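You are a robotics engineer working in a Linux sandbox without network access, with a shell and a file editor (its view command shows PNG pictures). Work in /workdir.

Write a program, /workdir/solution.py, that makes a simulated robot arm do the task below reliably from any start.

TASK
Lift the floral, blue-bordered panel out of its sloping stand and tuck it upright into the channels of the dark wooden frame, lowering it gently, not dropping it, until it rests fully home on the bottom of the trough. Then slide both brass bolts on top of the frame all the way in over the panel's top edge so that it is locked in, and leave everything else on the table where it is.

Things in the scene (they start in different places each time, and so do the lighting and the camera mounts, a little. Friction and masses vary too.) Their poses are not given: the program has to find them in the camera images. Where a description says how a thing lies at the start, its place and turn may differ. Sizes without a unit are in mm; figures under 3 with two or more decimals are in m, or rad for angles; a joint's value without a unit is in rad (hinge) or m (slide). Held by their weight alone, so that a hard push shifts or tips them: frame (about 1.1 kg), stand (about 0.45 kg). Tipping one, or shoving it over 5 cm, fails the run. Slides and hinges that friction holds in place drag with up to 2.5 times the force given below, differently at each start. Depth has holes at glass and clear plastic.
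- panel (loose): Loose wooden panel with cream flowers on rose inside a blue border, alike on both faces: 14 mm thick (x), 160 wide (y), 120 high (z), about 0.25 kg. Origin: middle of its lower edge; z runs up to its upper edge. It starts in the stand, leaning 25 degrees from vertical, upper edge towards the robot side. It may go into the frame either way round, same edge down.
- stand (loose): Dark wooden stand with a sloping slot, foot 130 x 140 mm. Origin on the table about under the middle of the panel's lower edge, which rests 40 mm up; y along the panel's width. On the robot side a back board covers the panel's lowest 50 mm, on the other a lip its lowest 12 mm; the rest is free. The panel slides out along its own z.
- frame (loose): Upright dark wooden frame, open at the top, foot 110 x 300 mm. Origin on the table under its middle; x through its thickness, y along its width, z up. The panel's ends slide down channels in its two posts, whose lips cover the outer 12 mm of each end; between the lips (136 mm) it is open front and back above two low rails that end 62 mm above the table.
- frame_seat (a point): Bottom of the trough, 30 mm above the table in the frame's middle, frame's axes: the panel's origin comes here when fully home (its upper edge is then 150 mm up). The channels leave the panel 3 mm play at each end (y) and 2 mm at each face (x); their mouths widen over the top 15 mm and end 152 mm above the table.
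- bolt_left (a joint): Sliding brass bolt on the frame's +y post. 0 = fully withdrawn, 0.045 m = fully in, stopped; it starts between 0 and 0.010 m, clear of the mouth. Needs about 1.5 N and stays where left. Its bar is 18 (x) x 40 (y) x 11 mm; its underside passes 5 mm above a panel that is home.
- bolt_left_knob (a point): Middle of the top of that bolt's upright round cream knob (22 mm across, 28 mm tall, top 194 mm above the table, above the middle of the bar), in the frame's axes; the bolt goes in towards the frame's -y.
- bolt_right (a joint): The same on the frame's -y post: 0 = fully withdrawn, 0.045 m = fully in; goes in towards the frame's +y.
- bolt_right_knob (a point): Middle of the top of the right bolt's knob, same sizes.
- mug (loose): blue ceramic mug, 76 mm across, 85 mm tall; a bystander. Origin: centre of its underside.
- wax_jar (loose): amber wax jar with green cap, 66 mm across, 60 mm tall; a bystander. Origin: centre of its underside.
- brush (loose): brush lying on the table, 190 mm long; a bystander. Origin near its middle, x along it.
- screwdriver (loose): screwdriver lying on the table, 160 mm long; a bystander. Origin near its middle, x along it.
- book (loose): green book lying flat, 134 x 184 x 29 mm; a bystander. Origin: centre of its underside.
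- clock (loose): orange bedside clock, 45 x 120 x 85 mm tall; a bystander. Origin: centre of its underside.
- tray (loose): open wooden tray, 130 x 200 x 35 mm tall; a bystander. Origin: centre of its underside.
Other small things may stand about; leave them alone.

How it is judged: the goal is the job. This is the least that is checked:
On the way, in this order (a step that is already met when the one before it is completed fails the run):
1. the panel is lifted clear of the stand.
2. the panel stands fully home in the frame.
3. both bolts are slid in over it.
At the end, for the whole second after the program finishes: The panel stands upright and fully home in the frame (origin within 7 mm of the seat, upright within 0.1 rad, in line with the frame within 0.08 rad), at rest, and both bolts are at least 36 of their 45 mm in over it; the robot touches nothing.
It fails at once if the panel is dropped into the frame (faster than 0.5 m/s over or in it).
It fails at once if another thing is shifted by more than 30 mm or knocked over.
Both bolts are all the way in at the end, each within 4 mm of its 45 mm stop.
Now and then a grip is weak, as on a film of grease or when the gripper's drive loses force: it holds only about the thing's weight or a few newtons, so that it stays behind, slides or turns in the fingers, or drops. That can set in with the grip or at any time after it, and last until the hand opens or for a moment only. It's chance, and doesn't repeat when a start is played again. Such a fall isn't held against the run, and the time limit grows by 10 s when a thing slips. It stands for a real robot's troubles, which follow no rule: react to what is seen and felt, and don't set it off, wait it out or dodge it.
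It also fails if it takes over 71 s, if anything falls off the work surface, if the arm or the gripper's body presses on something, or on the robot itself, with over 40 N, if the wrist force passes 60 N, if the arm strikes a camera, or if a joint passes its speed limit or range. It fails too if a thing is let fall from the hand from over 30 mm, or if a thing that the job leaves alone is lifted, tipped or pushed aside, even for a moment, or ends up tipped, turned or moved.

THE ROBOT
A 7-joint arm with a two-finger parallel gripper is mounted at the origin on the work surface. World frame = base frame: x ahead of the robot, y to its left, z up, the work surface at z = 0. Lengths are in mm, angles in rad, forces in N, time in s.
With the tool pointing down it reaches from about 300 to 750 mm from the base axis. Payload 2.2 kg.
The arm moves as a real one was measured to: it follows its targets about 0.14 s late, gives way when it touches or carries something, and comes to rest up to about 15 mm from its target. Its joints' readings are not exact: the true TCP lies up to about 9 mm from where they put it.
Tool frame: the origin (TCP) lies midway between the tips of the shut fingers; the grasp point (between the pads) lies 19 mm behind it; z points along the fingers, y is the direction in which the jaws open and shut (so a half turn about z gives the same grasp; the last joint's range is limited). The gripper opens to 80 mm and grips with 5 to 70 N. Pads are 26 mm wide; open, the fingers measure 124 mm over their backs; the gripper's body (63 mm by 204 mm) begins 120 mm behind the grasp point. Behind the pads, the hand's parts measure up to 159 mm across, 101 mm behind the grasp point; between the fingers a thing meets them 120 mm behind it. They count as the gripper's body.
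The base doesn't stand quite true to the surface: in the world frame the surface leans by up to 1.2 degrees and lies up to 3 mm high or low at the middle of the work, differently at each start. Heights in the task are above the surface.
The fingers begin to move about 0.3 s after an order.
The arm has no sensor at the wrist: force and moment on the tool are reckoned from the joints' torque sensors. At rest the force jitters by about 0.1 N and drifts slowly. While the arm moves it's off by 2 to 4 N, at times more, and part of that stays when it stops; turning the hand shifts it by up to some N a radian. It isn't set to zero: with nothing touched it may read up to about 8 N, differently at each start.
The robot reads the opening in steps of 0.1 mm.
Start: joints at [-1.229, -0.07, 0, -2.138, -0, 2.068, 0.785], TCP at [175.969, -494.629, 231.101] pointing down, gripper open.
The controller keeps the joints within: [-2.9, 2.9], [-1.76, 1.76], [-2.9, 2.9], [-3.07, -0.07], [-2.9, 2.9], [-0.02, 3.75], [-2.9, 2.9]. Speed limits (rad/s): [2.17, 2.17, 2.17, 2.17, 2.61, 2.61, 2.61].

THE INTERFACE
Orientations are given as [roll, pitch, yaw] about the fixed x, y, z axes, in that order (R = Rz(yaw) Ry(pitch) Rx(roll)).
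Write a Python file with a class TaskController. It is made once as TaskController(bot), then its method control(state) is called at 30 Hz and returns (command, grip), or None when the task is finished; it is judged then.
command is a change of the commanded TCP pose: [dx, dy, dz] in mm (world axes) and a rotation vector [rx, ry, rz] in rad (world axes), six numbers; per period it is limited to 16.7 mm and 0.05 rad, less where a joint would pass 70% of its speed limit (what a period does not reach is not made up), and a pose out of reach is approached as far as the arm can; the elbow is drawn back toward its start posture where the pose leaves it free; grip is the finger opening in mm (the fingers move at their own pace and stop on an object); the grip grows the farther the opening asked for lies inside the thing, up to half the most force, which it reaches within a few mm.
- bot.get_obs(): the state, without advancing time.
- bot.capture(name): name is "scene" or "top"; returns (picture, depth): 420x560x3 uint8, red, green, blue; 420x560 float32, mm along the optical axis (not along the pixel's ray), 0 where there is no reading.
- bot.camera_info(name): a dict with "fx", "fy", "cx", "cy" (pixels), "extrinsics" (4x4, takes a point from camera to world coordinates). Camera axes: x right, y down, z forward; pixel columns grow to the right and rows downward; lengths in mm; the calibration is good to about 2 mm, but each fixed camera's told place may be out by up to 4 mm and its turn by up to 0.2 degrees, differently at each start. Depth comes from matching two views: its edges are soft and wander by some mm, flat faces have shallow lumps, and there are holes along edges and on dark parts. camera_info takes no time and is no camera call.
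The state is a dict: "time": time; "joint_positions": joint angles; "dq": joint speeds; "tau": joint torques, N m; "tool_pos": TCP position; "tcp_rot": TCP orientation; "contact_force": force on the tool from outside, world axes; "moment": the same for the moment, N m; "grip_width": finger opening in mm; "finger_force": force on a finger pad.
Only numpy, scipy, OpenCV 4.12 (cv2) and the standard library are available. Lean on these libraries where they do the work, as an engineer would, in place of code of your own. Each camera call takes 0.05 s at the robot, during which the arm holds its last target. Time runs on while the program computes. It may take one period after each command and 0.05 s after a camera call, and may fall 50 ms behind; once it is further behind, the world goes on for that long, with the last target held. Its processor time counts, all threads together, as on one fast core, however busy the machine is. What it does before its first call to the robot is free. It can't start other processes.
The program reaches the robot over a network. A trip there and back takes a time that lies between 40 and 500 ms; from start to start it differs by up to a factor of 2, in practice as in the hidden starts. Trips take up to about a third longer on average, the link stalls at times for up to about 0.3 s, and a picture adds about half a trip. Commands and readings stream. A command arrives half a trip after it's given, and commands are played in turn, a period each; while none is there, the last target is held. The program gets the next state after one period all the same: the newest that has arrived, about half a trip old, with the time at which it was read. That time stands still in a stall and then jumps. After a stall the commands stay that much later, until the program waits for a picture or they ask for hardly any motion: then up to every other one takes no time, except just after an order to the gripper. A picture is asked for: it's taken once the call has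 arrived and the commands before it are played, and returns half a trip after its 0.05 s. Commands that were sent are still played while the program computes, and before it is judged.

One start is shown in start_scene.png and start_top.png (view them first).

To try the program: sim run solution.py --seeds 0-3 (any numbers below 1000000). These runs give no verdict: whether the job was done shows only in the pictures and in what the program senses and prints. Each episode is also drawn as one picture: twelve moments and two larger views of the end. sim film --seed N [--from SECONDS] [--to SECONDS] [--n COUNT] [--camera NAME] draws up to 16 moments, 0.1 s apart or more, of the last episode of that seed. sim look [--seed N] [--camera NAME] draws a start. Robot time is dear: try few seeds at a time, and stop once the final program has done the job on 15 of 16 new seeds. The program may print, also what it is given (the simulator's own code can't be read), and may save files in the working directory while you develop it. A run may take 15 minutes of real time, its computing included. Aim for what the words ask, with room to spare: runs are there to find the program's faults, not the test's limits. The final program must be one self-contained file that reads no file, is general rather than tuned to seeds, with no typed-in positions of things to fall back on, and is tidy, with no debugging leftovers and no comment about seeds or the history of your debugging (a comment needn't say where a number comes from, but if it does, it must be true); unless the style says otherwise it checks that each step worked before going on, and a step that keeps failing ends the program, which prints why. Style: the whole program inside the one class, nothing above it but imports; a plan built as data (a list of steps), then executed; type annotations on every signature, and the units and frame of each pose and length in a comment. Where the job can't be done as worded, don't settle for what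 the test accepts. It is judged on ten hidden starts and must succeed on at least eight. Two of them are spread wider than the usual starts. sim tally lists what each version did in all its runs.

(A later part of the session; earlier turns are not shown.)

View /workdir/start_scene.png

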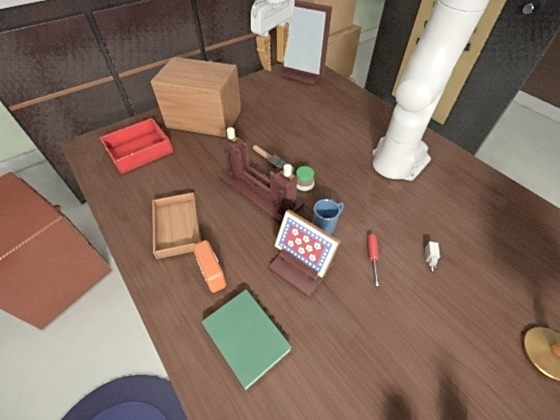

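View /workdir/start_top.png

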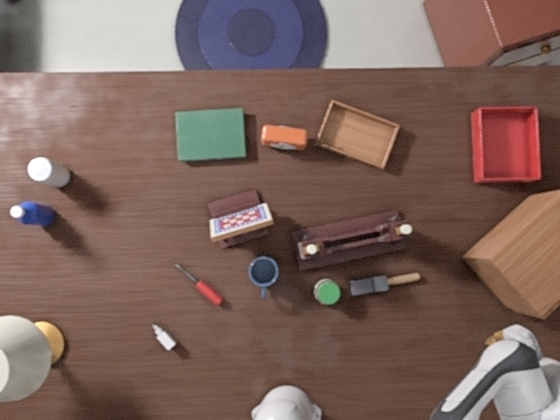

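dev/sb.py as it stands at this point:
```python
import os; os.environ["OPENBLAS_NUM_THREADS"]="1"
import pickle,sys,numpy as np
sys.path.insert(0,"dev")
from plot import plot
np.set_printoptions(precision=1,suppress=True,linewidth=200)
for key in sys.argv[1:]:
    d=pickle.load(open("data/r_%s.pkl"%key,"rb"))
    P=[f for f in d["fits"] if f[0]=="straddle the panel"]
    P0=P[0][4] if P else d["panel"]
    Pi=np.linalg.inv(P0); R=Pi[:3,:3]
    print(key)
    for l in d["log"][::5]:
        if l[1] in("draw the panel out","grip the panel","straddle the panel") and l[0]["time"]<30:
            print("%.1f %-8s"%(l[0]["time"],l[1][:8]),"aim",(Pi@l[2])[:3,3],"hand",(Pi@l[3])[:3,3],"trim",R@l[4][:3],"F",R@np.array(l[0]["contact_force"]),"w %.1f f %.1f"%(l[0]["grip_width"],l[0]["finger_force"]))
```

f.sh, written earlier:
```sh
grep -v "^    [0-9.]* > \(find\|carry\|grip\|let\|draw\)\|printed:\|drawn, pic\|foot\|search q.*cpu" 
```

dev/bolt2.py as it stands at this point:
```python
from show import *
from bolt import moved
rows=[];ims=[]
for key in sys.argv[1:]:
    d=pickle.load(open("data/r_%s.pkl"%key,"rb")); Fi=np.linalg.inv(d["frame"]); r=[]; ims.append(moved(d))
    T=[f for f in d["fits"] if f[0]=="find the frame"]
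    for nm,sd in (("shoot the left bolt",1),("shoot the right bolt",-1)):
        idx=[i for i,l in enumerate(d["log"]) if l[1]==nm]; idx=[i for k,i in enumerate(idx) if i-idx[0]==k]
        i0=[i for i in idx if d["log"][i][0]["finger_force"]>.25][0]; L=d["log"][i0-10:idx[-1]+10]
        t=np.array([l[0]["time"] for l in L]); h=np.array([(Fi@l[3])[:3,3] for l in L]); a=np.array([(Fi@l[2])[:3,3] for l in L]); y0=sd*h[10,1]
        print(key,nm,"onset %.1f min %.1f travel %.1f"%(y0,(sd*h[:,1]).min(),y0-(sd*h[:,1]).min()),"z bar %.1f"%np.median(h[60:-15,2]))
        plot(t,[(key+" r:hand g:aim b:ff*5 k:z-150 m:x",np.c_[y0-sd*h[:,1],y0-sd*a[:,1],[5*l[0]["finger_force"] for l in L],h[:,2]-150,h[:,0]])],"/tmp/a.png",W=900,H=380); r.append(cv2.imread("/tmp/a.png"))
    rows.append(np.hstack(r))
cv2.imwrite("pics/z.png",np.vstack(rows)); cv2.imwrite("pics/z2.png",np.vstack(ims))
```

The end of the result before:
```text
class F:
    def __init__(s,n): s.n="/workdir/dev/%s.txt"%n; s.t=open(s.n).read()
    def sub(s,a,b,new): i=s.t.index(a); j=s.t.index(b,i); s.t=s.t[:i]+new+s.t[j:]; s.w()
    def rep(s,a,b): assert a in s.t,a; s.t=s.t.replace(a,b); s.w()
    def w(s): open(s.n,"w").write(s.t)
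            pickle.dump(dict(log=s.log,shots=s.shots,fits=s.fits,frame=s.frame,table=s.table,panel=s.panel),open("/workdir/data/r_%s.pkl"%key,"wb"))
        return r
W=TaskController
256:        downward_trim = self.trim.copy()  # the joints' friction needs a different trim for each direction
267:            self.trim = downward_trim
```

```bash
cd /workdir; sed -i 1,2d dev/injC.txt; cat dev/run.py dev/injC.txt > dev/injC.py; sim run dev/injC.py --seeds 3,101 2>&1 | sh dev/f.sh | cut -c1-190
```

```text
seed 3: ran (59.9 s, 2.77 s of it while the program computed)
  peaks (forces smoothed over 0.04 s; joint_speed as a share of its limit): {'wrist_N': 14.19, 'joint_speed': 0.52}
         knobs half gap 113.6 [618.5 144.3   1.7   0.2  -1.2   2.2]
         fit panel q 0.81 [ 0.7 -4.2  0.  -0.  -0.  -0.4] cpu 0.15 view -0
    1.8 > reach for the panel
         fit fin q 0.52 [-0.3 -4.5  2.1 -0.  -0.   0. ] cpu 0.07 
    7.3 > straddle the panel
         fit panel q 0.69 [ 2.7 -0.4  1.2 -0.  -0.   0. ] cpu 0.11 view 15
         fit panel q 0.70 [ 3.2  0.3 16.2 -0.  -0.   0. ] cpu 0.16 view 15
         fit panel q 0.70 [ 3.  -0.2  8.6 -0.  -0.   0. ] cpu 0.12 view 15
         fit panel q 0.69 [ 2.7 -0.4  1.2 -0.  -0.   0. ] cpu 0.11 view 15
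    11.6 s: could not draw the panel out: it slid -1 mm in a grip of 35 N
    11.6 > straddle the panel
         fit panel q 0.75 [ 1.5  2.9  2.5  0.   0.  -0. ] cpu 0.19 view 15
         fit panel q 0.80 [ 0.7 -0.7 -0.9 -0.  -0.  -0. ] cpu 0.14 view 15
    18.6 s: could not draw the panel out: it slid 1 mm in a grip of 35 N
    18.6 > straddle the panel
         fit panel q 0.78 [-5.5 -0.3  1.2  0.   0.  -0. ] cpu 0.15 view 15
         fit panel q 0.75 [ 0.6  0.7  1.1  0.   0.  -0. ] cpu 0.13 view 16
         fit panel q 0.78 [ 0.5  0.5 14.1  0.   0.  -0. ] cpu 0.14 view 16
         fit panel q 0.75 [ 0.6  0.7  8.1  0.   0.  -0. ] cpu 0.13 view 16
         fit panel q 0.75 [ 0.6  0.7  1.1  0.   0.  -0. ] cpu 0.12 view 16
    27.7 > line the panel up
         fit panel q 0.79 [-0.   4.3  0.5  0.8  0.6  0.4] cpu 0.20 view 22
         corners [  1.7  86.5 202.6   3.4 -73.5 200.8] shift [-2.8  5.3 -3.4] inhand [-0.2  0.2 -2.7  0.8  0.5  0.4]
         fit panel q 0.82 [ 0.3 -0.6 -0.1  0.4 -0.3 -0. ] cpu 0.12 view 22
         corners [  1.   79.  176.3   0.7 -81.  175.6] shift [-2.6  4.5 -3.5] inhand [-0.1  0.4 -2.7  1.1  0.2  0.4]
    30.7 > lower the panel
         lowered [  2.4  79.9  30.    3.  -80.1  30. ]
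         fit panel q 0.78 [ 1.3  0.   1.4 -0.   0.  -0. ] cpu 0.02 view 15
    38.2 > shoot the left bolt
    46.5 > shoot the right bolt
    55.1 > check the lock
         knobs half gap 74.5 [ 0.7  1.3  0.   0.  -0.  -0. ]
         fit panel q 0.65 [ 0.7 -0.  -0.2 -0.   0.   0. ] cpu 0.05 view 15
    The knobs are 148.9 mm apart; at their stops they are 150 mm apart.
    58.5 s: the panel is home and both bolts are in.
    saved 618_146
seed 101: ran (61.06 s, 2.42 s of it while the program computed)
  peaks (forces smoothed over 0.04 s; joint_speed as a share of its limit): {'wrist_N': 10.81, 'joint_speed': 0.51}
         knobs half gap 114.1 [572.3 306.8 -11.1  -0.6  -1.2   2.4]
         fit panel q 0.90 [ 0.3 -3.2  0.   0.   0.   3.1] cpu 0.20 view 16
    1.8 > reach for the panel
         fit fin q 0.51 [4.9 1.8 3.9 0.  0.  0. ] cpu 0.08 
    7.6 > straddle the panel
         fit panel q 0.79 [ 2.6  1.3  7.9 -0.   0.  -0. ] cpu 0.21 view 33
    12.9 s: could not draw the panel out: it slid -8 mm in a grip of 35 N
    12.9 > straddle the panel
         fit panel q 0.86 [ 0.4  0.   1.7 -0.  -0.   0. ] cpu 0.13 view 33
         fit panel q 0.91 [ 1.1  0.6 -1.   0.  -0.  -0. ] cpu 0.12 view 33
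    19.5 s: could not draw the panel out: it slid 1 mm in a grip of 35 N
    19.5 > straddle the panel
         fit panel q 0.82 [-5.5  2.8  2.9 -0.  -0.   0. ] cpu 0.15 view 33
         fit panel q 0.91 [ 0.9  0.3 -0.8  0.   0.  -0. ] cpu 0.16 view 34
    28.2 > line the panel up
         fit panel q 0.80 [-2.9  0.3  0.2 -0.5  0.4  0.9] cpu 0.29 view 29
         corners [  1.5  81.8 196.9   3.7 -78.2 199.7] shift [-1.3  6.1 -2.6] inhand [-0.1  1.2 -1.3 -0.5  0.3  1. ]
         fit panel q 0.84 [-0.3 -0.5 -0.3  0.1  0.1 -0.2] cpu 0.11 view 28
         corners [  2.1  80.1 175.2  -0.  -79.9 174.9] shift [-1.6  5.5 -3. ] inhand [-0.1  1.2 -1.3 -0.5  0.4  0.7]
    31.9 > lower the panel
         lowered [  0.8  81.4  30.5   1.1 -78.6  29.5]
         fit panel q 0.77 [-1.   0.  -0.5  0.   0.   0. ] cpu 0.04 view 19
    39.2 > shoot the left bolt
    47.8 > shoot the right bolt
    56.4 > check the lock
         knobs half gap 75.3 [-1.1  0.9 -0.  -0.   0.  -0.4]
         fit panel q 0.71 [-0.6 -0.  -0.4  0.  -0.   0. ] cpu 0.04 view 19
    The knobs are 150.7 mm apart; at their stops they are 150 mm apart.
    59.6 s: the panel is home and both bolts are in.
    saved 571_303
2 run
```

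```bash
cd /workdir; python3 dev/sb.py 571_303 618_146 | awk '$1>17 && $1<21 || NF==1' | cut -c1-170; sim tally | tail -3
```

```text
571_303
17.1 draw the aim [ 0.4  0.  34.1] hand [ 1.9 -0.5  9.9] trim [-1.1  0.9  8.4] F [  0.4 -12.2  -3.6] w 12.3 f 35.0
17.2 draw the aim [ 0.4  0.  34.7] hand [ 3.2 -1.6 20.3] trim [-2.3  1.6  8.4] F [  0.5 -12.4  -3.6] w 12.3 f 35.0
17.4 draw the aim [ 0.4  0.  34.7] hand [ 2.9 -1.5 29.5] trim [-3.3  2.3  8.4] F [  2.5 -13.1  -2.2] w 12.3 f 35.0
17.6 draw the aim [ 0.4  0.  34.7] hand [ 0.3  0.4 30.7] trim [-3.3  2.3  8.4] F [  1.8 -11.5  -3.4] w 12.3 f 35.0
18.2 draw the aim [ 0.4  0.  33. ] hand [-0.1  0.6 30.6] trim [ 0.3 -0.9  9. ] F [  2.  -11.8  -2.5] w 12.3 f 35.0
18.4 draw the aim [ 0.1  0.  25.2] hand [-0.3  0.4 30.8] trim [ 0.6 -1.1  9. ] F [  2.2 -11.1  -1.7] w 12.3 f 35.0
18.5 draw the aim [-0.2  0.  17.3] hand [-0.3  0.4 30.8] trim [ 0.8 -1.2  9. ] F [  2.  -11.1  -1.8] w 12.3 f 35.0
18.7 draw the aim [-0.5  0.   9.5] hand [-1.2  0.8 29.8] trim [ 1.3 -1.5  9. ] F [  2.4 -11.4  -0.9] w 12.3 f 35.0
18.9 draw the aim [-0.6  0.   7.8] hand [-4.3  1.8 24.4] trim [ 3.4 -2.4  8.9] F [  1.8 -11.8  -1.5] w 12.3 f 35.0
19.0 draw the aim [-0.6  0.   7.8] hand [-6.4  2.3 17.9] trim [ 6.1 -3.3  8.8] F [  1.7 -12.6  -2.9] w 12.3 f 35.0
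19.2 draw the aim [-0.6  0.   7.8] hand [-6.1  1.8 15.3] trim [ 8.  -3.9  4.7] F [ -1.  -12.6  -3.4] w 12.3 f 35.0
19.4 draw the aim [-0.6  0.   7.8] hand [-4.8  1.1 14.1] trim [ 9.4 -4.2  2.5] F [  0.4 -12.3  -3.3] w 12.3 f 35.0
19.5 straddle aim [-0.6  0.   7.8] hand [-3.9  1.5 11.1] trim [10.2 -4.6  1.8] F [ -0.  -13.8  -3.5] w 12.3 f 35.0
19.7 straddle aim [-0.6  0.   7.8] hand [-3.6  1.5  8.4] trim [10.2 -4.6  1.8] F [  0.3 -10.6  -3.1] w 12.3 f 35.0
19.9 straddle aim [-0.6  0.   7.8] hand [-2.8  1.   8.2] trim [10.2 -4.6  1.8] F [  0.4 -11.5  -2.8] w 12.3 f 35.0
20.0 straddle aim [-0.6  0.   7.8] hand [-1.8  0.8  8.5] trim [10.2 -4.6  1.8] F [  1.1 -11.8  -1.5] w 19.3 f 0.2
20.2 straddle aim [-0.6  0.   7.8] hand [ 1.8 -0.3  9.6] trim [10.2 -4.6  1.8] F [  0.1 -11.7   0.2] w 36.4 f 0.0
20.8 straddle aim [-1.   0.3  8. ] hand [ 3.5 -0.6 10. ] trim [ 8.1 -4.3  0.6] F [  0.4 -11.1   0.1] w 50.0 f 0.0
618_146
17.1 draw the aim [ 1.5  2.9 34.8] hand [ 1.3  3.8 31.1] trim [ 2.5 -0.4 10.2] F [-3.3 -3.4 -2.7] w 12.3 f 35.0
17.3 draw the aim [ 1.2  2.9 27.5] hand [ 1.1  3.5 31.2] trim [ 2.6 -0.6  8.9] F [-2.1 -3.  -2.6] w 12.3 f 35.0
17.5 draw the aim [ 0.9  2.9 19.5] hand [ 0.9  3.9 31.3] trim [ 2.8 -1.1  8.9] F [-2.7 -2.8 -1.9] w 12.3 f 35.0
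17.6 draw the aim [ 0.6  2.9 11.6] hand [ 0.4  4.1 30.9] trim [ 3.2 -1.6  8.8] F [-1.5 -2.2 -1.7] w 12.3 f 35.0
17.8 draw the aim [0.5 2.9 8.4] hand [-1.6  3.  27.3] trim [ 4.5 -1.5  8.8] F [-0.9 -1.4 -1.8] w 12.3 f 35.0
18.0 draw the aim [0.5 2.9 8.4] hand [-4.2  1.7 20.6] trim [ 6.7 -0.8  8.7] F [-1.1 -2.  -1.1] w 12.3 f 35.0
18.1 draw the aim [0.5 2.9 8.4] hand [-4.3  1.3 16.7] trim [ 8.5 -0.2  5.1] F [-0.9 -2.8 -2. ] w 12.3 f 35.0
18.3 draw the aim [0.5 2.9 8.4] hand [-4.   2.3 15.1] trim [10.1 -0.1  2.8] F [ 0.  -2.8 -2.2] w 12.3 f 35.0
18.5 draw the aim [0.5 2.9 8.4] hand [-3.9  3.9 12.6] trim [11.7 -0.7  1.6] F [-1.3 -3.2 -3.8] w 12.3 f 35.0
18.6 straddle aim [0.5 2.9 8.4] hand [-3.4  4.8 10. ] trim [12.5 -1.2  1.5] F [-2.3 -1.3 -3.1] w 12.3 f 35.0
18.8 straddle aim [0.5 2.9 8.4] hand [-1.4  4.2  9.1] trim [12.5 -1.2  1.5] F [-3.6 -1.2 -2.7] w 12.3 f 35.0
19.0 straddle aim [0.5 2.9 8.4] hand [-1.1  3.6  9.1] trim [12.5 -1.2  1.5] F [-3.6 -0.3 -1.3] w 12.3 f 35.0
19.1 straddle aim [0.5 2.9 8.4] hand [0.6 3.4 9.5] trim [12.5 -1.2  1.5] F [-3.2 -1.7  0.1] w 21.6 f 0.3
19.3 straddle aim [0.5 2.9 8.4] hand [ 4.6  2.5 10.5] trim [12.5 -1.2  1.5] F [-1.2 -2.5  1.4] w 38.0 f 0.0
20.0 straddle aim [-0.1  2.8  8.4] hand [ 6.8  1.2 10.9] trim [ 9.3 -0.4  0.1] F [-1.  -2.4  0.4] w 50.0 f 0.0
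20.1 straddle aim [-4.   2.6  8.6] hand [ 6.7  1.3 10.9] trim [11.   0.4 -1. ] F [-1.1 -2.8  0.3] w 50.0 f 0.0
20.3 straddle aim [-4.   2.6  8.6] hand [ 5.9  1.4 10.4] trim [10.9  1.1 -1.8] F [-2.4 -3.2  0.7] w 50.0 f 0.0
20.5 straddle aim [-4.   2.6  8.6] hand [4.8 1.4 9.4] trim [ 7.6  1.5 -1.9] F [-2.6 -1.8 -1. ] w 50.0 f 0.0
20.6 straddle aim [-4.   2.6  8.6] hand [4.  1.7 8.8] trim [ 4.8  1.8 -1.9] F [-1.4 -1.9 -0.2] w 50.0 f 0.0
20.8 straddle aim [-4.   2.6  8.6] hand [3.  2.3 8.2] trim [ 2.4  1.8 -1.6] F [-1.8 -2.8 -0. ] w 50.0 f 0.0
version 13, dev/injC.py: 3 runs, on seeds 0,3,101; peak wrist force 14 N, highest fall 0 mm, largest shift of a thing to be left alone 16 mm
version 14, dev/injC.py: 2 runs, on seeds 3,101; peak wrist force 14 N, highest fall 0 mm, largest shift of a thing to be left alone 12 mm
The program as it stands hasn't run.
```

```bash
cd /workdir; python3 - <<'E'
import ast
src=open("solution.py").read(); t=ast.parse(src)
print([type(n).__name__ for n in t.body], len(src.splitlines()), max(map(len,src.splitlines())))
for n in ast.walk(t):
    if isinstance(n,ast.FunctionDef):
        miss=[a.arg for a in n.args.args if a.annotation is None and a.arg!="self"]
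        if miss or n.returns is None: print(n.name,miss)
        if not ast.get_docstring(n): print("nodoc",n.name)
import re
names=set(re.findall(r"^    ([A-Z_]+) =",src,re.M))|set(re.findall(r"def (_\w+)",src))
print([n for n in names if len(re.findall(r"\b"+n+r"\b",src))<2])
E
grep -n -i "seed\|debug\|todo" solution.py; sim run solution.py --seeds 104-107 2>&1 | cut -c1-200
```

```text
['ImportFrom', 'ImportFrom', 'ImportFrom', 'Import', 'Import', 'ImportFrom', 'ImportFrom', 'ClassDef'] 927 120
nodoc __init__
['__init__']
seed 104: ran (54.03 s, 1.7 s of it while the program computed)
  peaks (forces smoothed over 0.04 s; joint_speed as a share of its limit): {'wrist_N': 10.9, 'joint_speed': 0.55}
  printed:
    13.3 s: could not draw the panel out: it slid 1 mm in a grip of 9 N
    The knobs are 149.4 mm apart; at their stops they are 150 mm apart.
    52.7 s: the panel is home and both bolts are in.
seed 105: ran (49.68 s, 2.06 s of it while the program computed)
  peaks (forces smoothed over 0.04 s; joint_speed as a share of its limit): {'wrist_N': 14.07, 'joint_speed': 0.61}
  printed:
    The knobs are 149.2 mm apart; at their stops they are 150 mm apart.
    48.3 s: the panel is home and both bolts are in.
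seed 106: ran (50.12 s, 1.32 s of it while the program computed)
  peaks (forces smoothed over 0.04 s; joint_speed as a share of its limit): {'wrist_N': 15.05, 'joint_speed': 0.5}
  printed:
    The knobs are 150.6 mm apart; at their stops they are 150 mm apart.
    48.8 s: the panel is home and both bolts are in.
seed 107: ran (44.88 s, 1.38 s of it while the program computed)
  peaks (forces smoothed over 0.04 s; joint_speed as a share of its limit): {'wrist_N': 12.9, 'joint_speed': 0.5}
  printed:
    The knobs are 149.9 mm apart; at their stops they are 150 mm apart.
    43.5 s: the panel is home and both bolts are in.
seed 104 drawn, picture: /workdir/pics/film_53_104.png
seed 105 drawn, picture: /workdir/pics/film_53_105.png
seed 106 drawn, picture: /workdir/pics/film_53_106.png
seed 107 drawn, picture: /workdir/pics/film_53_107.png
4 run
```

View /workdir/pics/film_53_104.png

View /workdir/pics/film_53_106.png

```bash
cd /workdir; sim tally | tail -2
```

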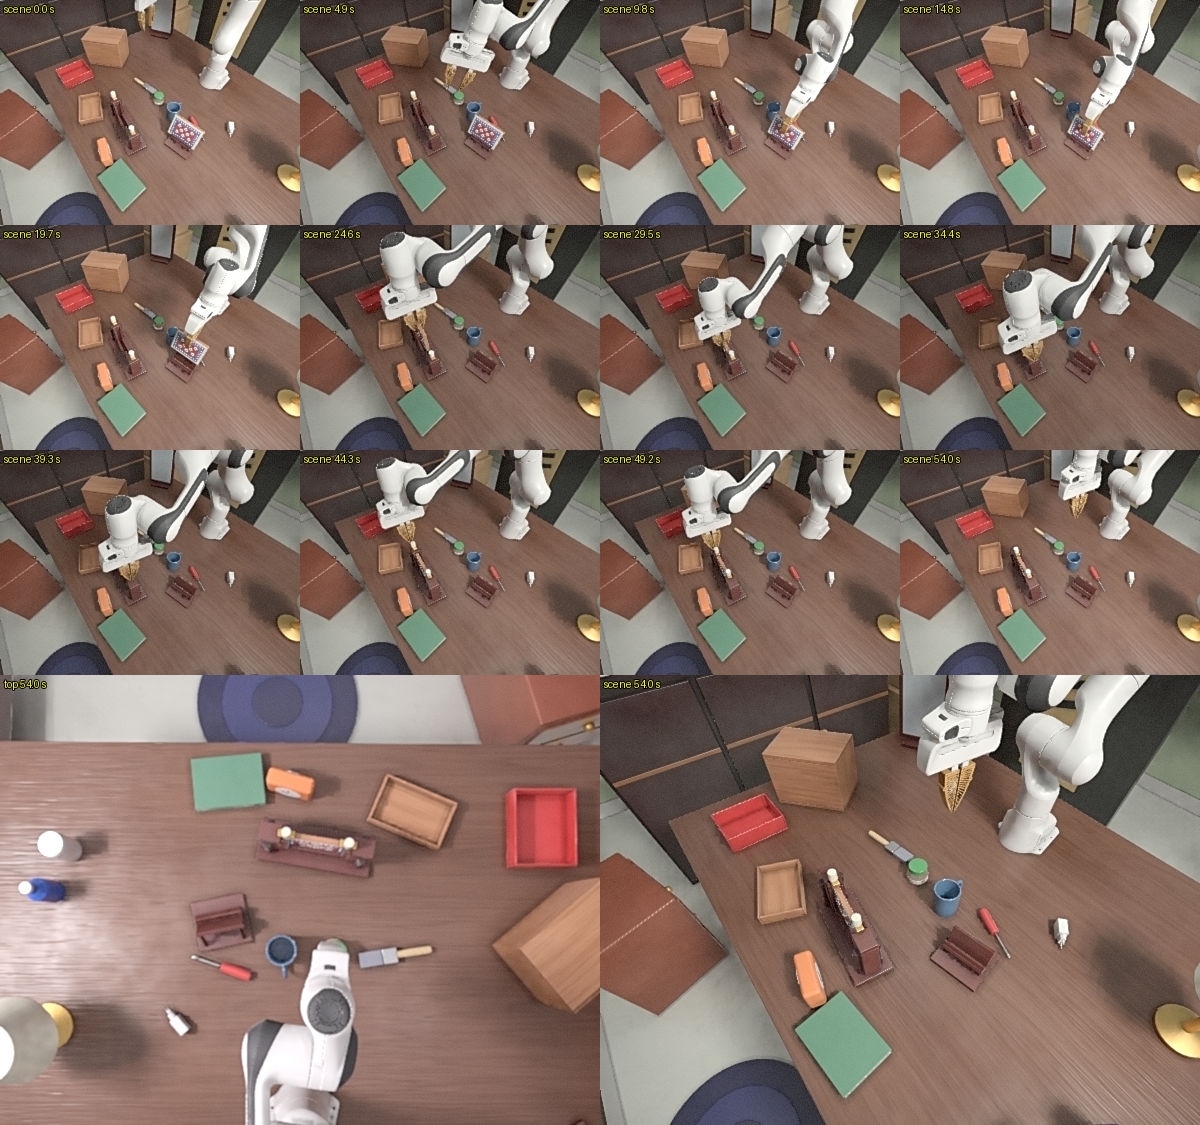

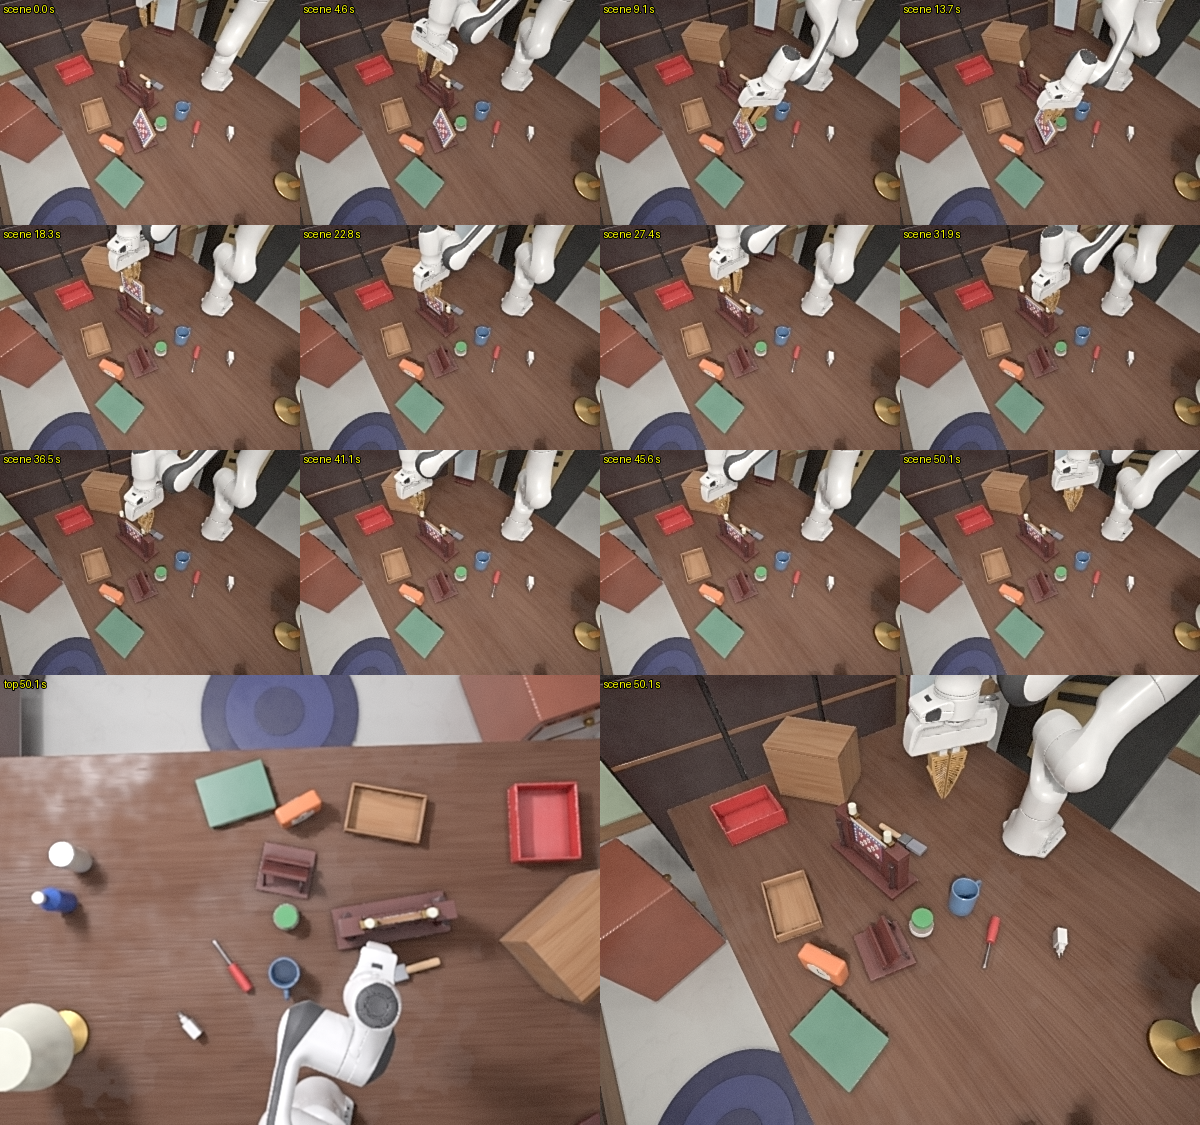

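```text
version 14, dev/injC.py: 2 runs, on seeds 3,101; peak wrist force 14 N, highest fall 0 mm, largest shift of a thing to be left alone 12 mm
version 15, solution.py as it stands: 4 runs, on seeds 104-107; peak wrist force 15 N, highest fall 0 mm, largest shift of a thing to be left alone 10 mm
```

```bash
cd /workdir; sim film --help; for s in 104 105 106 107; do sim film --seed $s --n 2 --camera top; done; ls -t pics | head
```

```text
usage: sim film [-h] [--seed SEED] [--from START] [--to STOP] [--n N]
                [--camera CAMERA]

options:
  -h, --help       show this help message and exit
  --seed SEED
  --from START
  --to STOP
  --n N
  --camera CAMERA
picture: /workdir/pics/part_1_104.png
picture: /workdir/pics/part_2_105.png
picture: /workdir/pics/part_3_106.png
picture: /workdir/pics/part_4_107.png
part_4_107.png
part_3_106.png
part_2_105.png
part_1_104.png
film_53_107.png
film_53_106.png
film_53_105.png
film_53_104.png
film_49_101.png
film_49_3.png
```

```bash
cd /workdir; cat > dev/diff.py <<'E'
import cv2,sys,glob,numpy as np
ts=[]
for s in sys.argv[1:]:
    f=sorted(glob.glob("pics/part_*_%s.png"%s),key=lambda x:int(x.split("_")[1]))[-1]
    a=cv2.imread(f); h,w=a.shape[:2]; print(f,a.shape)
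    A,B=(a[:,:w//2],a[:,w//2:]) if w>h else (a[:h//2],a[h//2:])
    g=lambda x:np.clip(cv2.cvtColor(x,6)*1.5,0,255).astype(np.uint8)
    o=np.dstack([g(B),g(B),g(A)]); H,W=o.shape[:2]
    ts.append(cv2.resize(o[int(H*.12):int(H*.75),int(W*.18):int(W*.85)],(750,530),interpolation=cv2.INTER_CUBIC))
ts+=[ts[0]*0]*(len(ts)%2)
cv2.imwrite("pics/z.png",np.vstack([np.hstack(ts[i:i+2]) for i in range(0,len(ts),2)]))
E
python3 dev/diff.py 104 105 106 107
```

View /workdir/pics/z.png

```text
pics/part_1_104.png (450, 1200, 3)
pics/part_2_105.png (450, 1200, 3)
pics/part_3_106.png (450, 1200, 3)
pics/part_4_107.png (450, 1200, 3)
```

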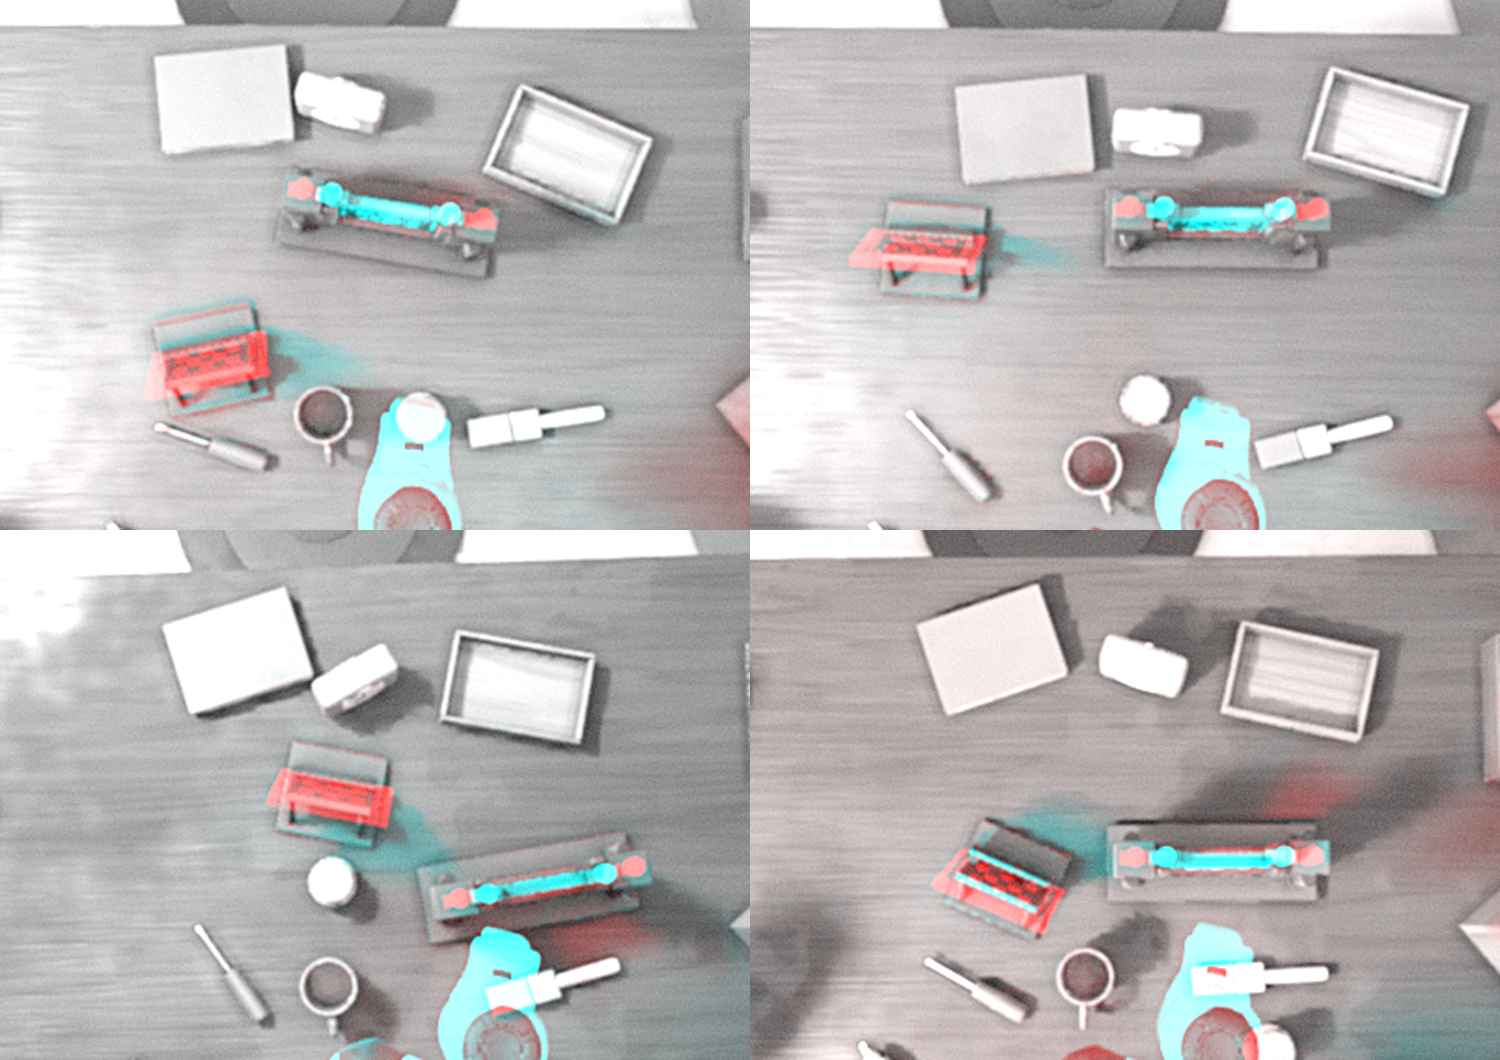

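```bash
cd /workdir; sim run solution.py --seeds 108-113 2>&1 | cut -c1-200; sim tally | tail -1
```

```text
seed 108: ran (46.88 s, 1.4 s of it while the program computed)
  peaks (forces smoothed over 0.04 s; joint_speed as a share of its limit): {'wrist_N': 11.85, 'joint_speed': 0.53}
  printed:
    The knobs are 150.1 mm apart; at their stops they are 150 mm apart.
    45.6 s: the panel is home and both bolts are in.
seed 109: ran (47.33 s, 1.6 s of it while the program computed)
  peaks (forces smoothed over 0.04 s; joint_speed as a share of its limit): {'wrist_N': 12.2, 'joint_speed': 0.51}
  printed:
    The knobs are 151.2 mm apart; at their stops they are 150 mm apart.
    45.9 s: the panel is home and both bolts are in.
seed 110: ran (49.58 s, 1.94 s of it while the program computed)
  peaks (forces smoothed over 0.04 s; joint_speed as a share of its limit): {'wrist_N': 13.01, 'joint_speed': 0.5}
  printed:
    The knobs are 150.6 mm apart; at their stops they are 150 mm apart.
    48.2 s: the panel is home and both bolts are in.
seed 111: ran (49.89 s, 1.21 s of it while the program computed)
  peaks (forces smoothed over 0.04 s; joint_speed as a share of its limit): {'wrist_N': 11.57, 'joint_speed': 0.56}
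  printed:
    The knobs are 151.0 mm apart; at their stops they are 150 mm apart.
    48.5 s: the panel is home and both bolts are in.
seed 112: ran (51.56 s, 1.52 s of it while the program computed)
  peaks (forces smoothed over 0.04 s; joint_speed as a share of its limit): {'wrist_N': 17.12, 'joint_speed': 0.49}
  printed:
    The knobs are 150.8 mm apart; at their stops they are 150 mm apart.
    50.2 s: the panel is home and both bolts are in.
seed 113: ran (47.08 s, 1.01 s of it while the program computed)
  peaks (forces smoothed over 0.04 s; joint_speed as a share of its limit): {'wrist_N': 12.41, 'joint_speed': 0.59}
  printed:
    The knobs are 150.6 mm apart; at their stops they are 150 mm apart.
    45.8 s: the panel is home and both bolts are in.
seed 108 drawn, picture: /workdir/pics/film_59_108.png
seed 109 drawn, picture: /workdir/pics/film_59_109.png
seed 110 drawn, picture: /workdir/pics/film_59_110.png
seed 111 drawn, picture: /workdir/pics/film_59_111.png
seed 112 drawn, picture: /workdir/pics/film_59_112.png
seed 113 drawn, picture: /workdir/pics/film_59_113.png
6 run
version 15, solution.py as it stands: 10 runs, on seeds 104-113; peak wrist force 17 N, highest fall 0 mm, largest shift of a thing to be left alone 10 mm
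```

```bash
cd /workdir; sim run solution.py --seeds 114-119 2>&1 | cut -c1-200; sim tally | tail -1
```

```text
seed 114: ran (48.37 s, 1.51 s of it while the program computed)
  peaks (forces smoothed over 0.04 s; joint_speed as a share of its limit): {'wrist_N': 15.13, 'joint_speed': 0.53}
  printed:
    The knobs are 150.4 mm apart; at their stops they are 150 mm apart.
    47.0 s: the panel is home and both bolts are in.
seed 115: ran (49.28 s, 1.6 s of it while the program computed)
  peaks (forces smoothed over 0.04 s; joint_speed as a share of its limit): {'wrist_N': 15.86, 'joint_speed': 0.49}
  printed:
    The knobs are 151.1 mm apart; at their stops they are 150 mm apart.
    47.9 s: the panel is home and both bolts are in.
seed 116: ran (47.88 s, 1.4 s of it while the program computed)
  peaks (forces smoothed over 0.04 s; joint_speed as a share of its limit): {'wrist_N': 15.44, 'joint_speed': 0.49}
  printed:
    The knobs are 150.1 mm apart; at their stops they are 150 mm apart.
    46.5 s: the panel is home and both bolts are in.
seed 117: ran (47.84 s, 2.14 s of it while the program computed)
  peaks (forces smoothed over 0.04 s; joint_speed as a share of its limit): {'wrist_N': 13.96, 'joint_speed': 0.5}
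  printed:
    The knobs are 149.2 mm apart; at their stops they are 150 mm apart.
    46.5 s: the panel is home and both bolts are in.
seed 118: ran (49.8 s, 1.77 s of it while the program computed)
  peaks (forces smoothed over 0.04 s; joint_speed as a share of its limit): {'wrist_N': 15.26, 'joint_speed': 0.51}
  printed:
    The knobs are 151.0 mm apart; at their stops they are 150 mm apart.
    48.4 s: the panel is home and both bolts are in.
seed 119: ran (46.91 s, 2.49 s of it while the program computed)
  peaks (forces smoothed over 0.04 s; joint_speed as a share of its limit): {'wrist_N': 15.81, 'joint_speed': 0.49}
  printed:
    The knobs are 151.2 mm apart; at their stops they are 150 mm apart.
    45.5 s: the panel is home and both bolts are in.
seed 114 drawn, picture: /workdir/pics/film_65_114.png
seed 115 drawn, picture: /workdir/pics/film_65_115.png
seed 116 drawn, picture: /workdir/pics/film_65_116.png
seed 117 drawn, picture: /workdir/pics/film_65_117.png
seed 118 drawn, picture: /workdir/pics/film_65_118.png
seed 119 drawn, picture: /workdir/pics/film_65_119.png
6 run
version 15, solution.py as it stands: 16 runs, on seeds 104-119; peak wrist force 17 N, highest fall 0 mm, largest shift of a thing to be left alone 10 mm
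```

```bash
cd /workdir; for s in $(seq 108 119); do sim film --seed $s --n 2 --camera top >/dev/null; done; sed -i 's/(750,530)/(500,354)/; s/(len(ts)%2)/(-len(ts)%3)/; s/ts\[i:i+2\]) for i in range(0,len(ts),2)/ts[i:i+3]) for i in range(0,len(ts),3)/' dev/diff.py; python3 dev/diff.py $(seq 108 119) >/dev/null
python3 - <<'E'
import cv2,glob,numpy as np
ts=[]
for s in range(104,120):
    a=cv2.imread(glob.glob("pics/film_*_%d.png"%s)[-1])[675:,600:]
    t=cv2.resize(a[90:400,130:490],(400,344),interpolation=cv2.INTER_CUBIC); cv2.putText(t,str(s),(3,18),0,.6,(0,255,255),2); ts.append(t)
cv2.imwrite("pics/z2.png",np.vstack([np.hstack(ts[i:i+4]) for i in range(0,16,4)]))
E
```

View /workdir/pics/z.png

View /workdir/pics/z2.png

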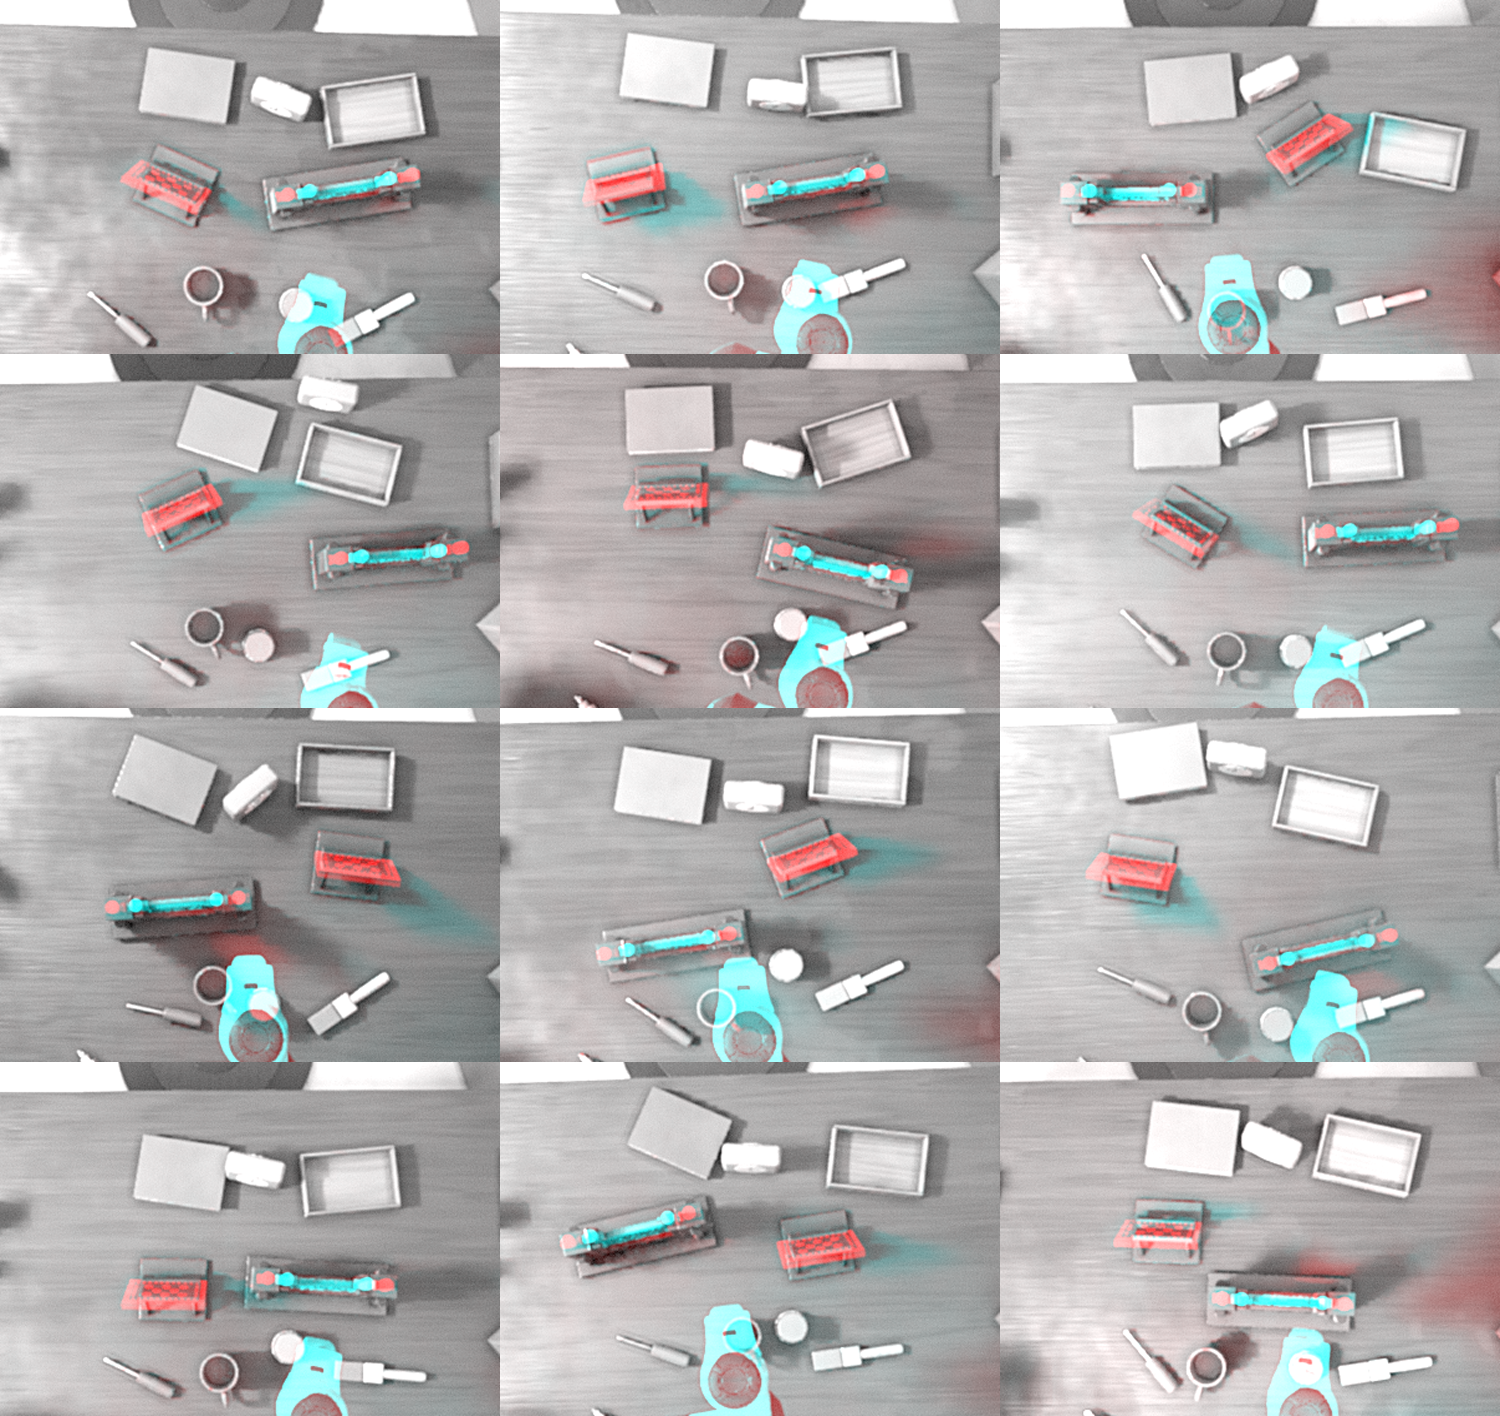

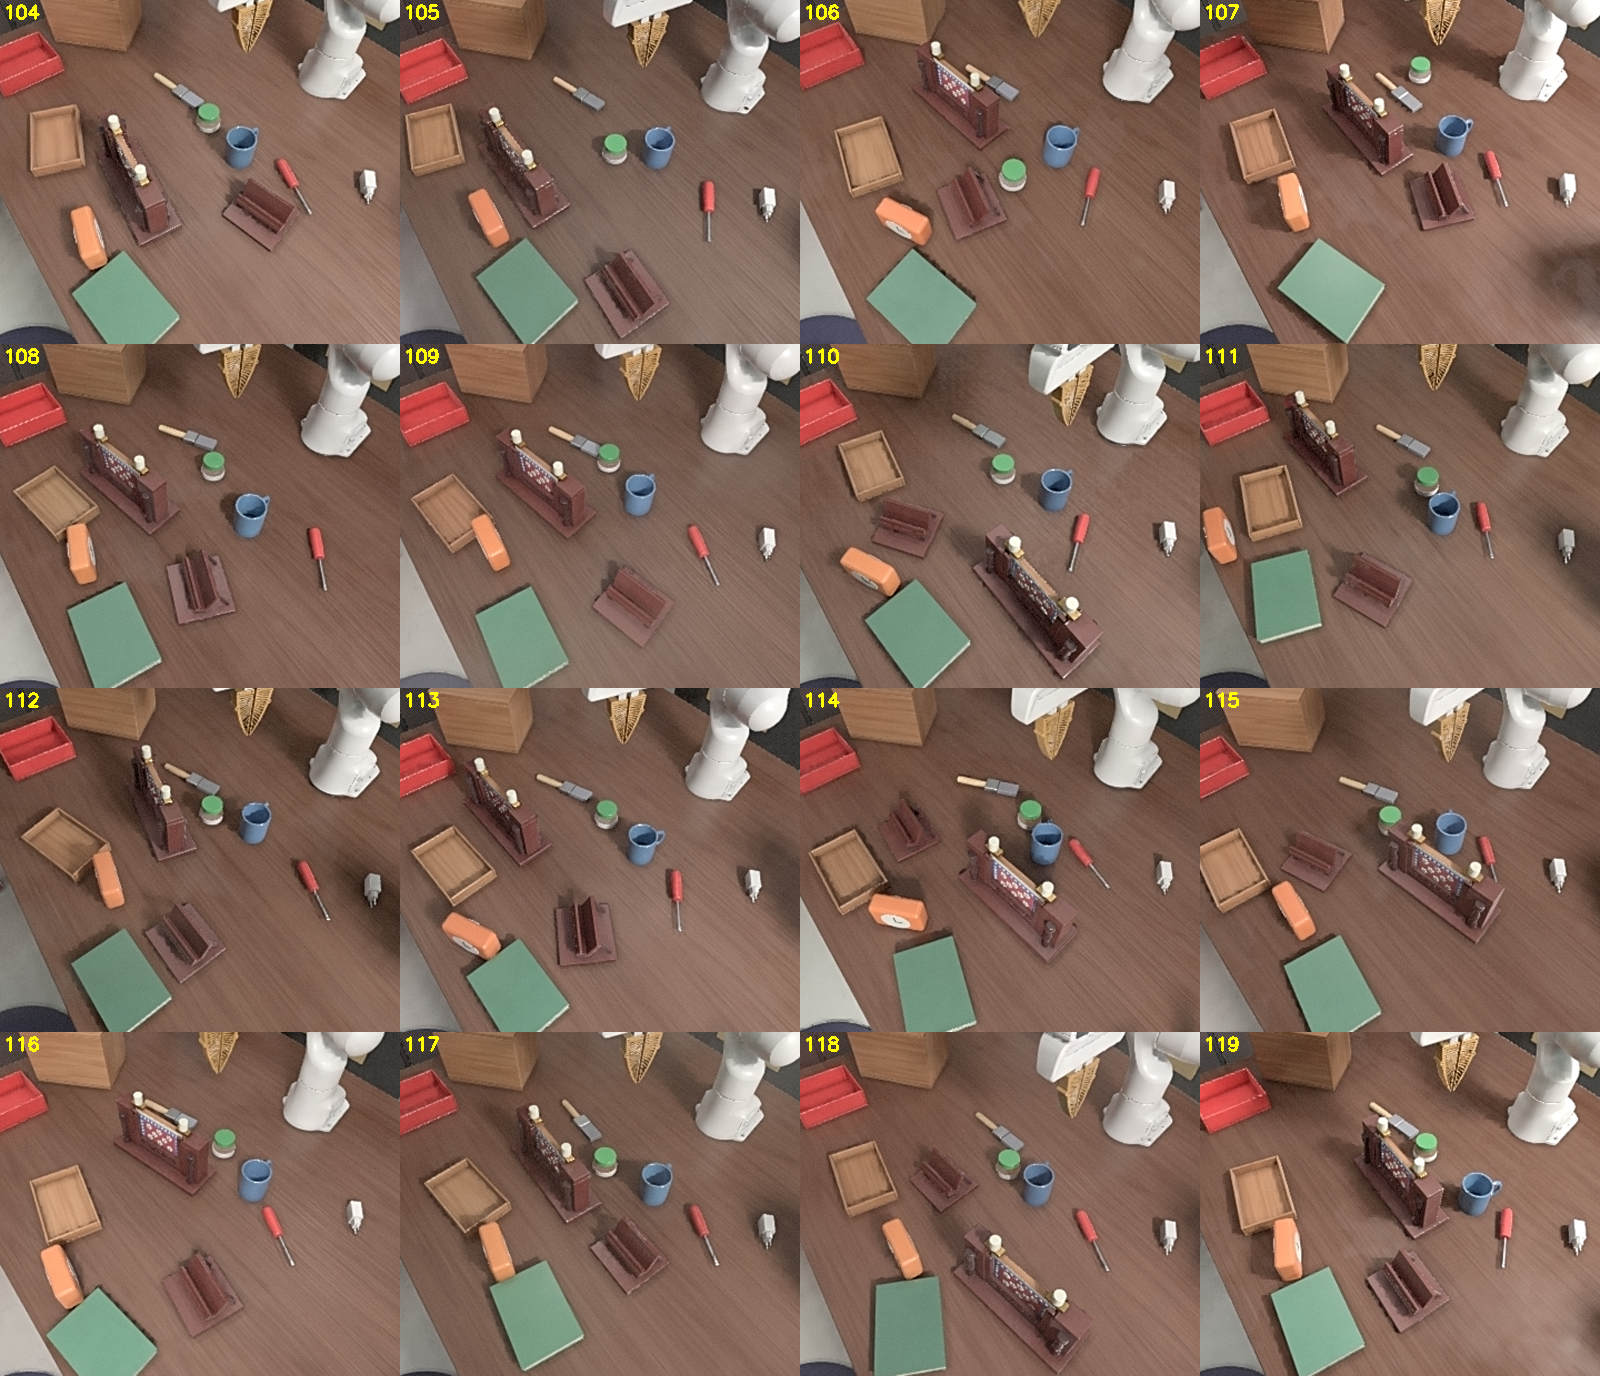

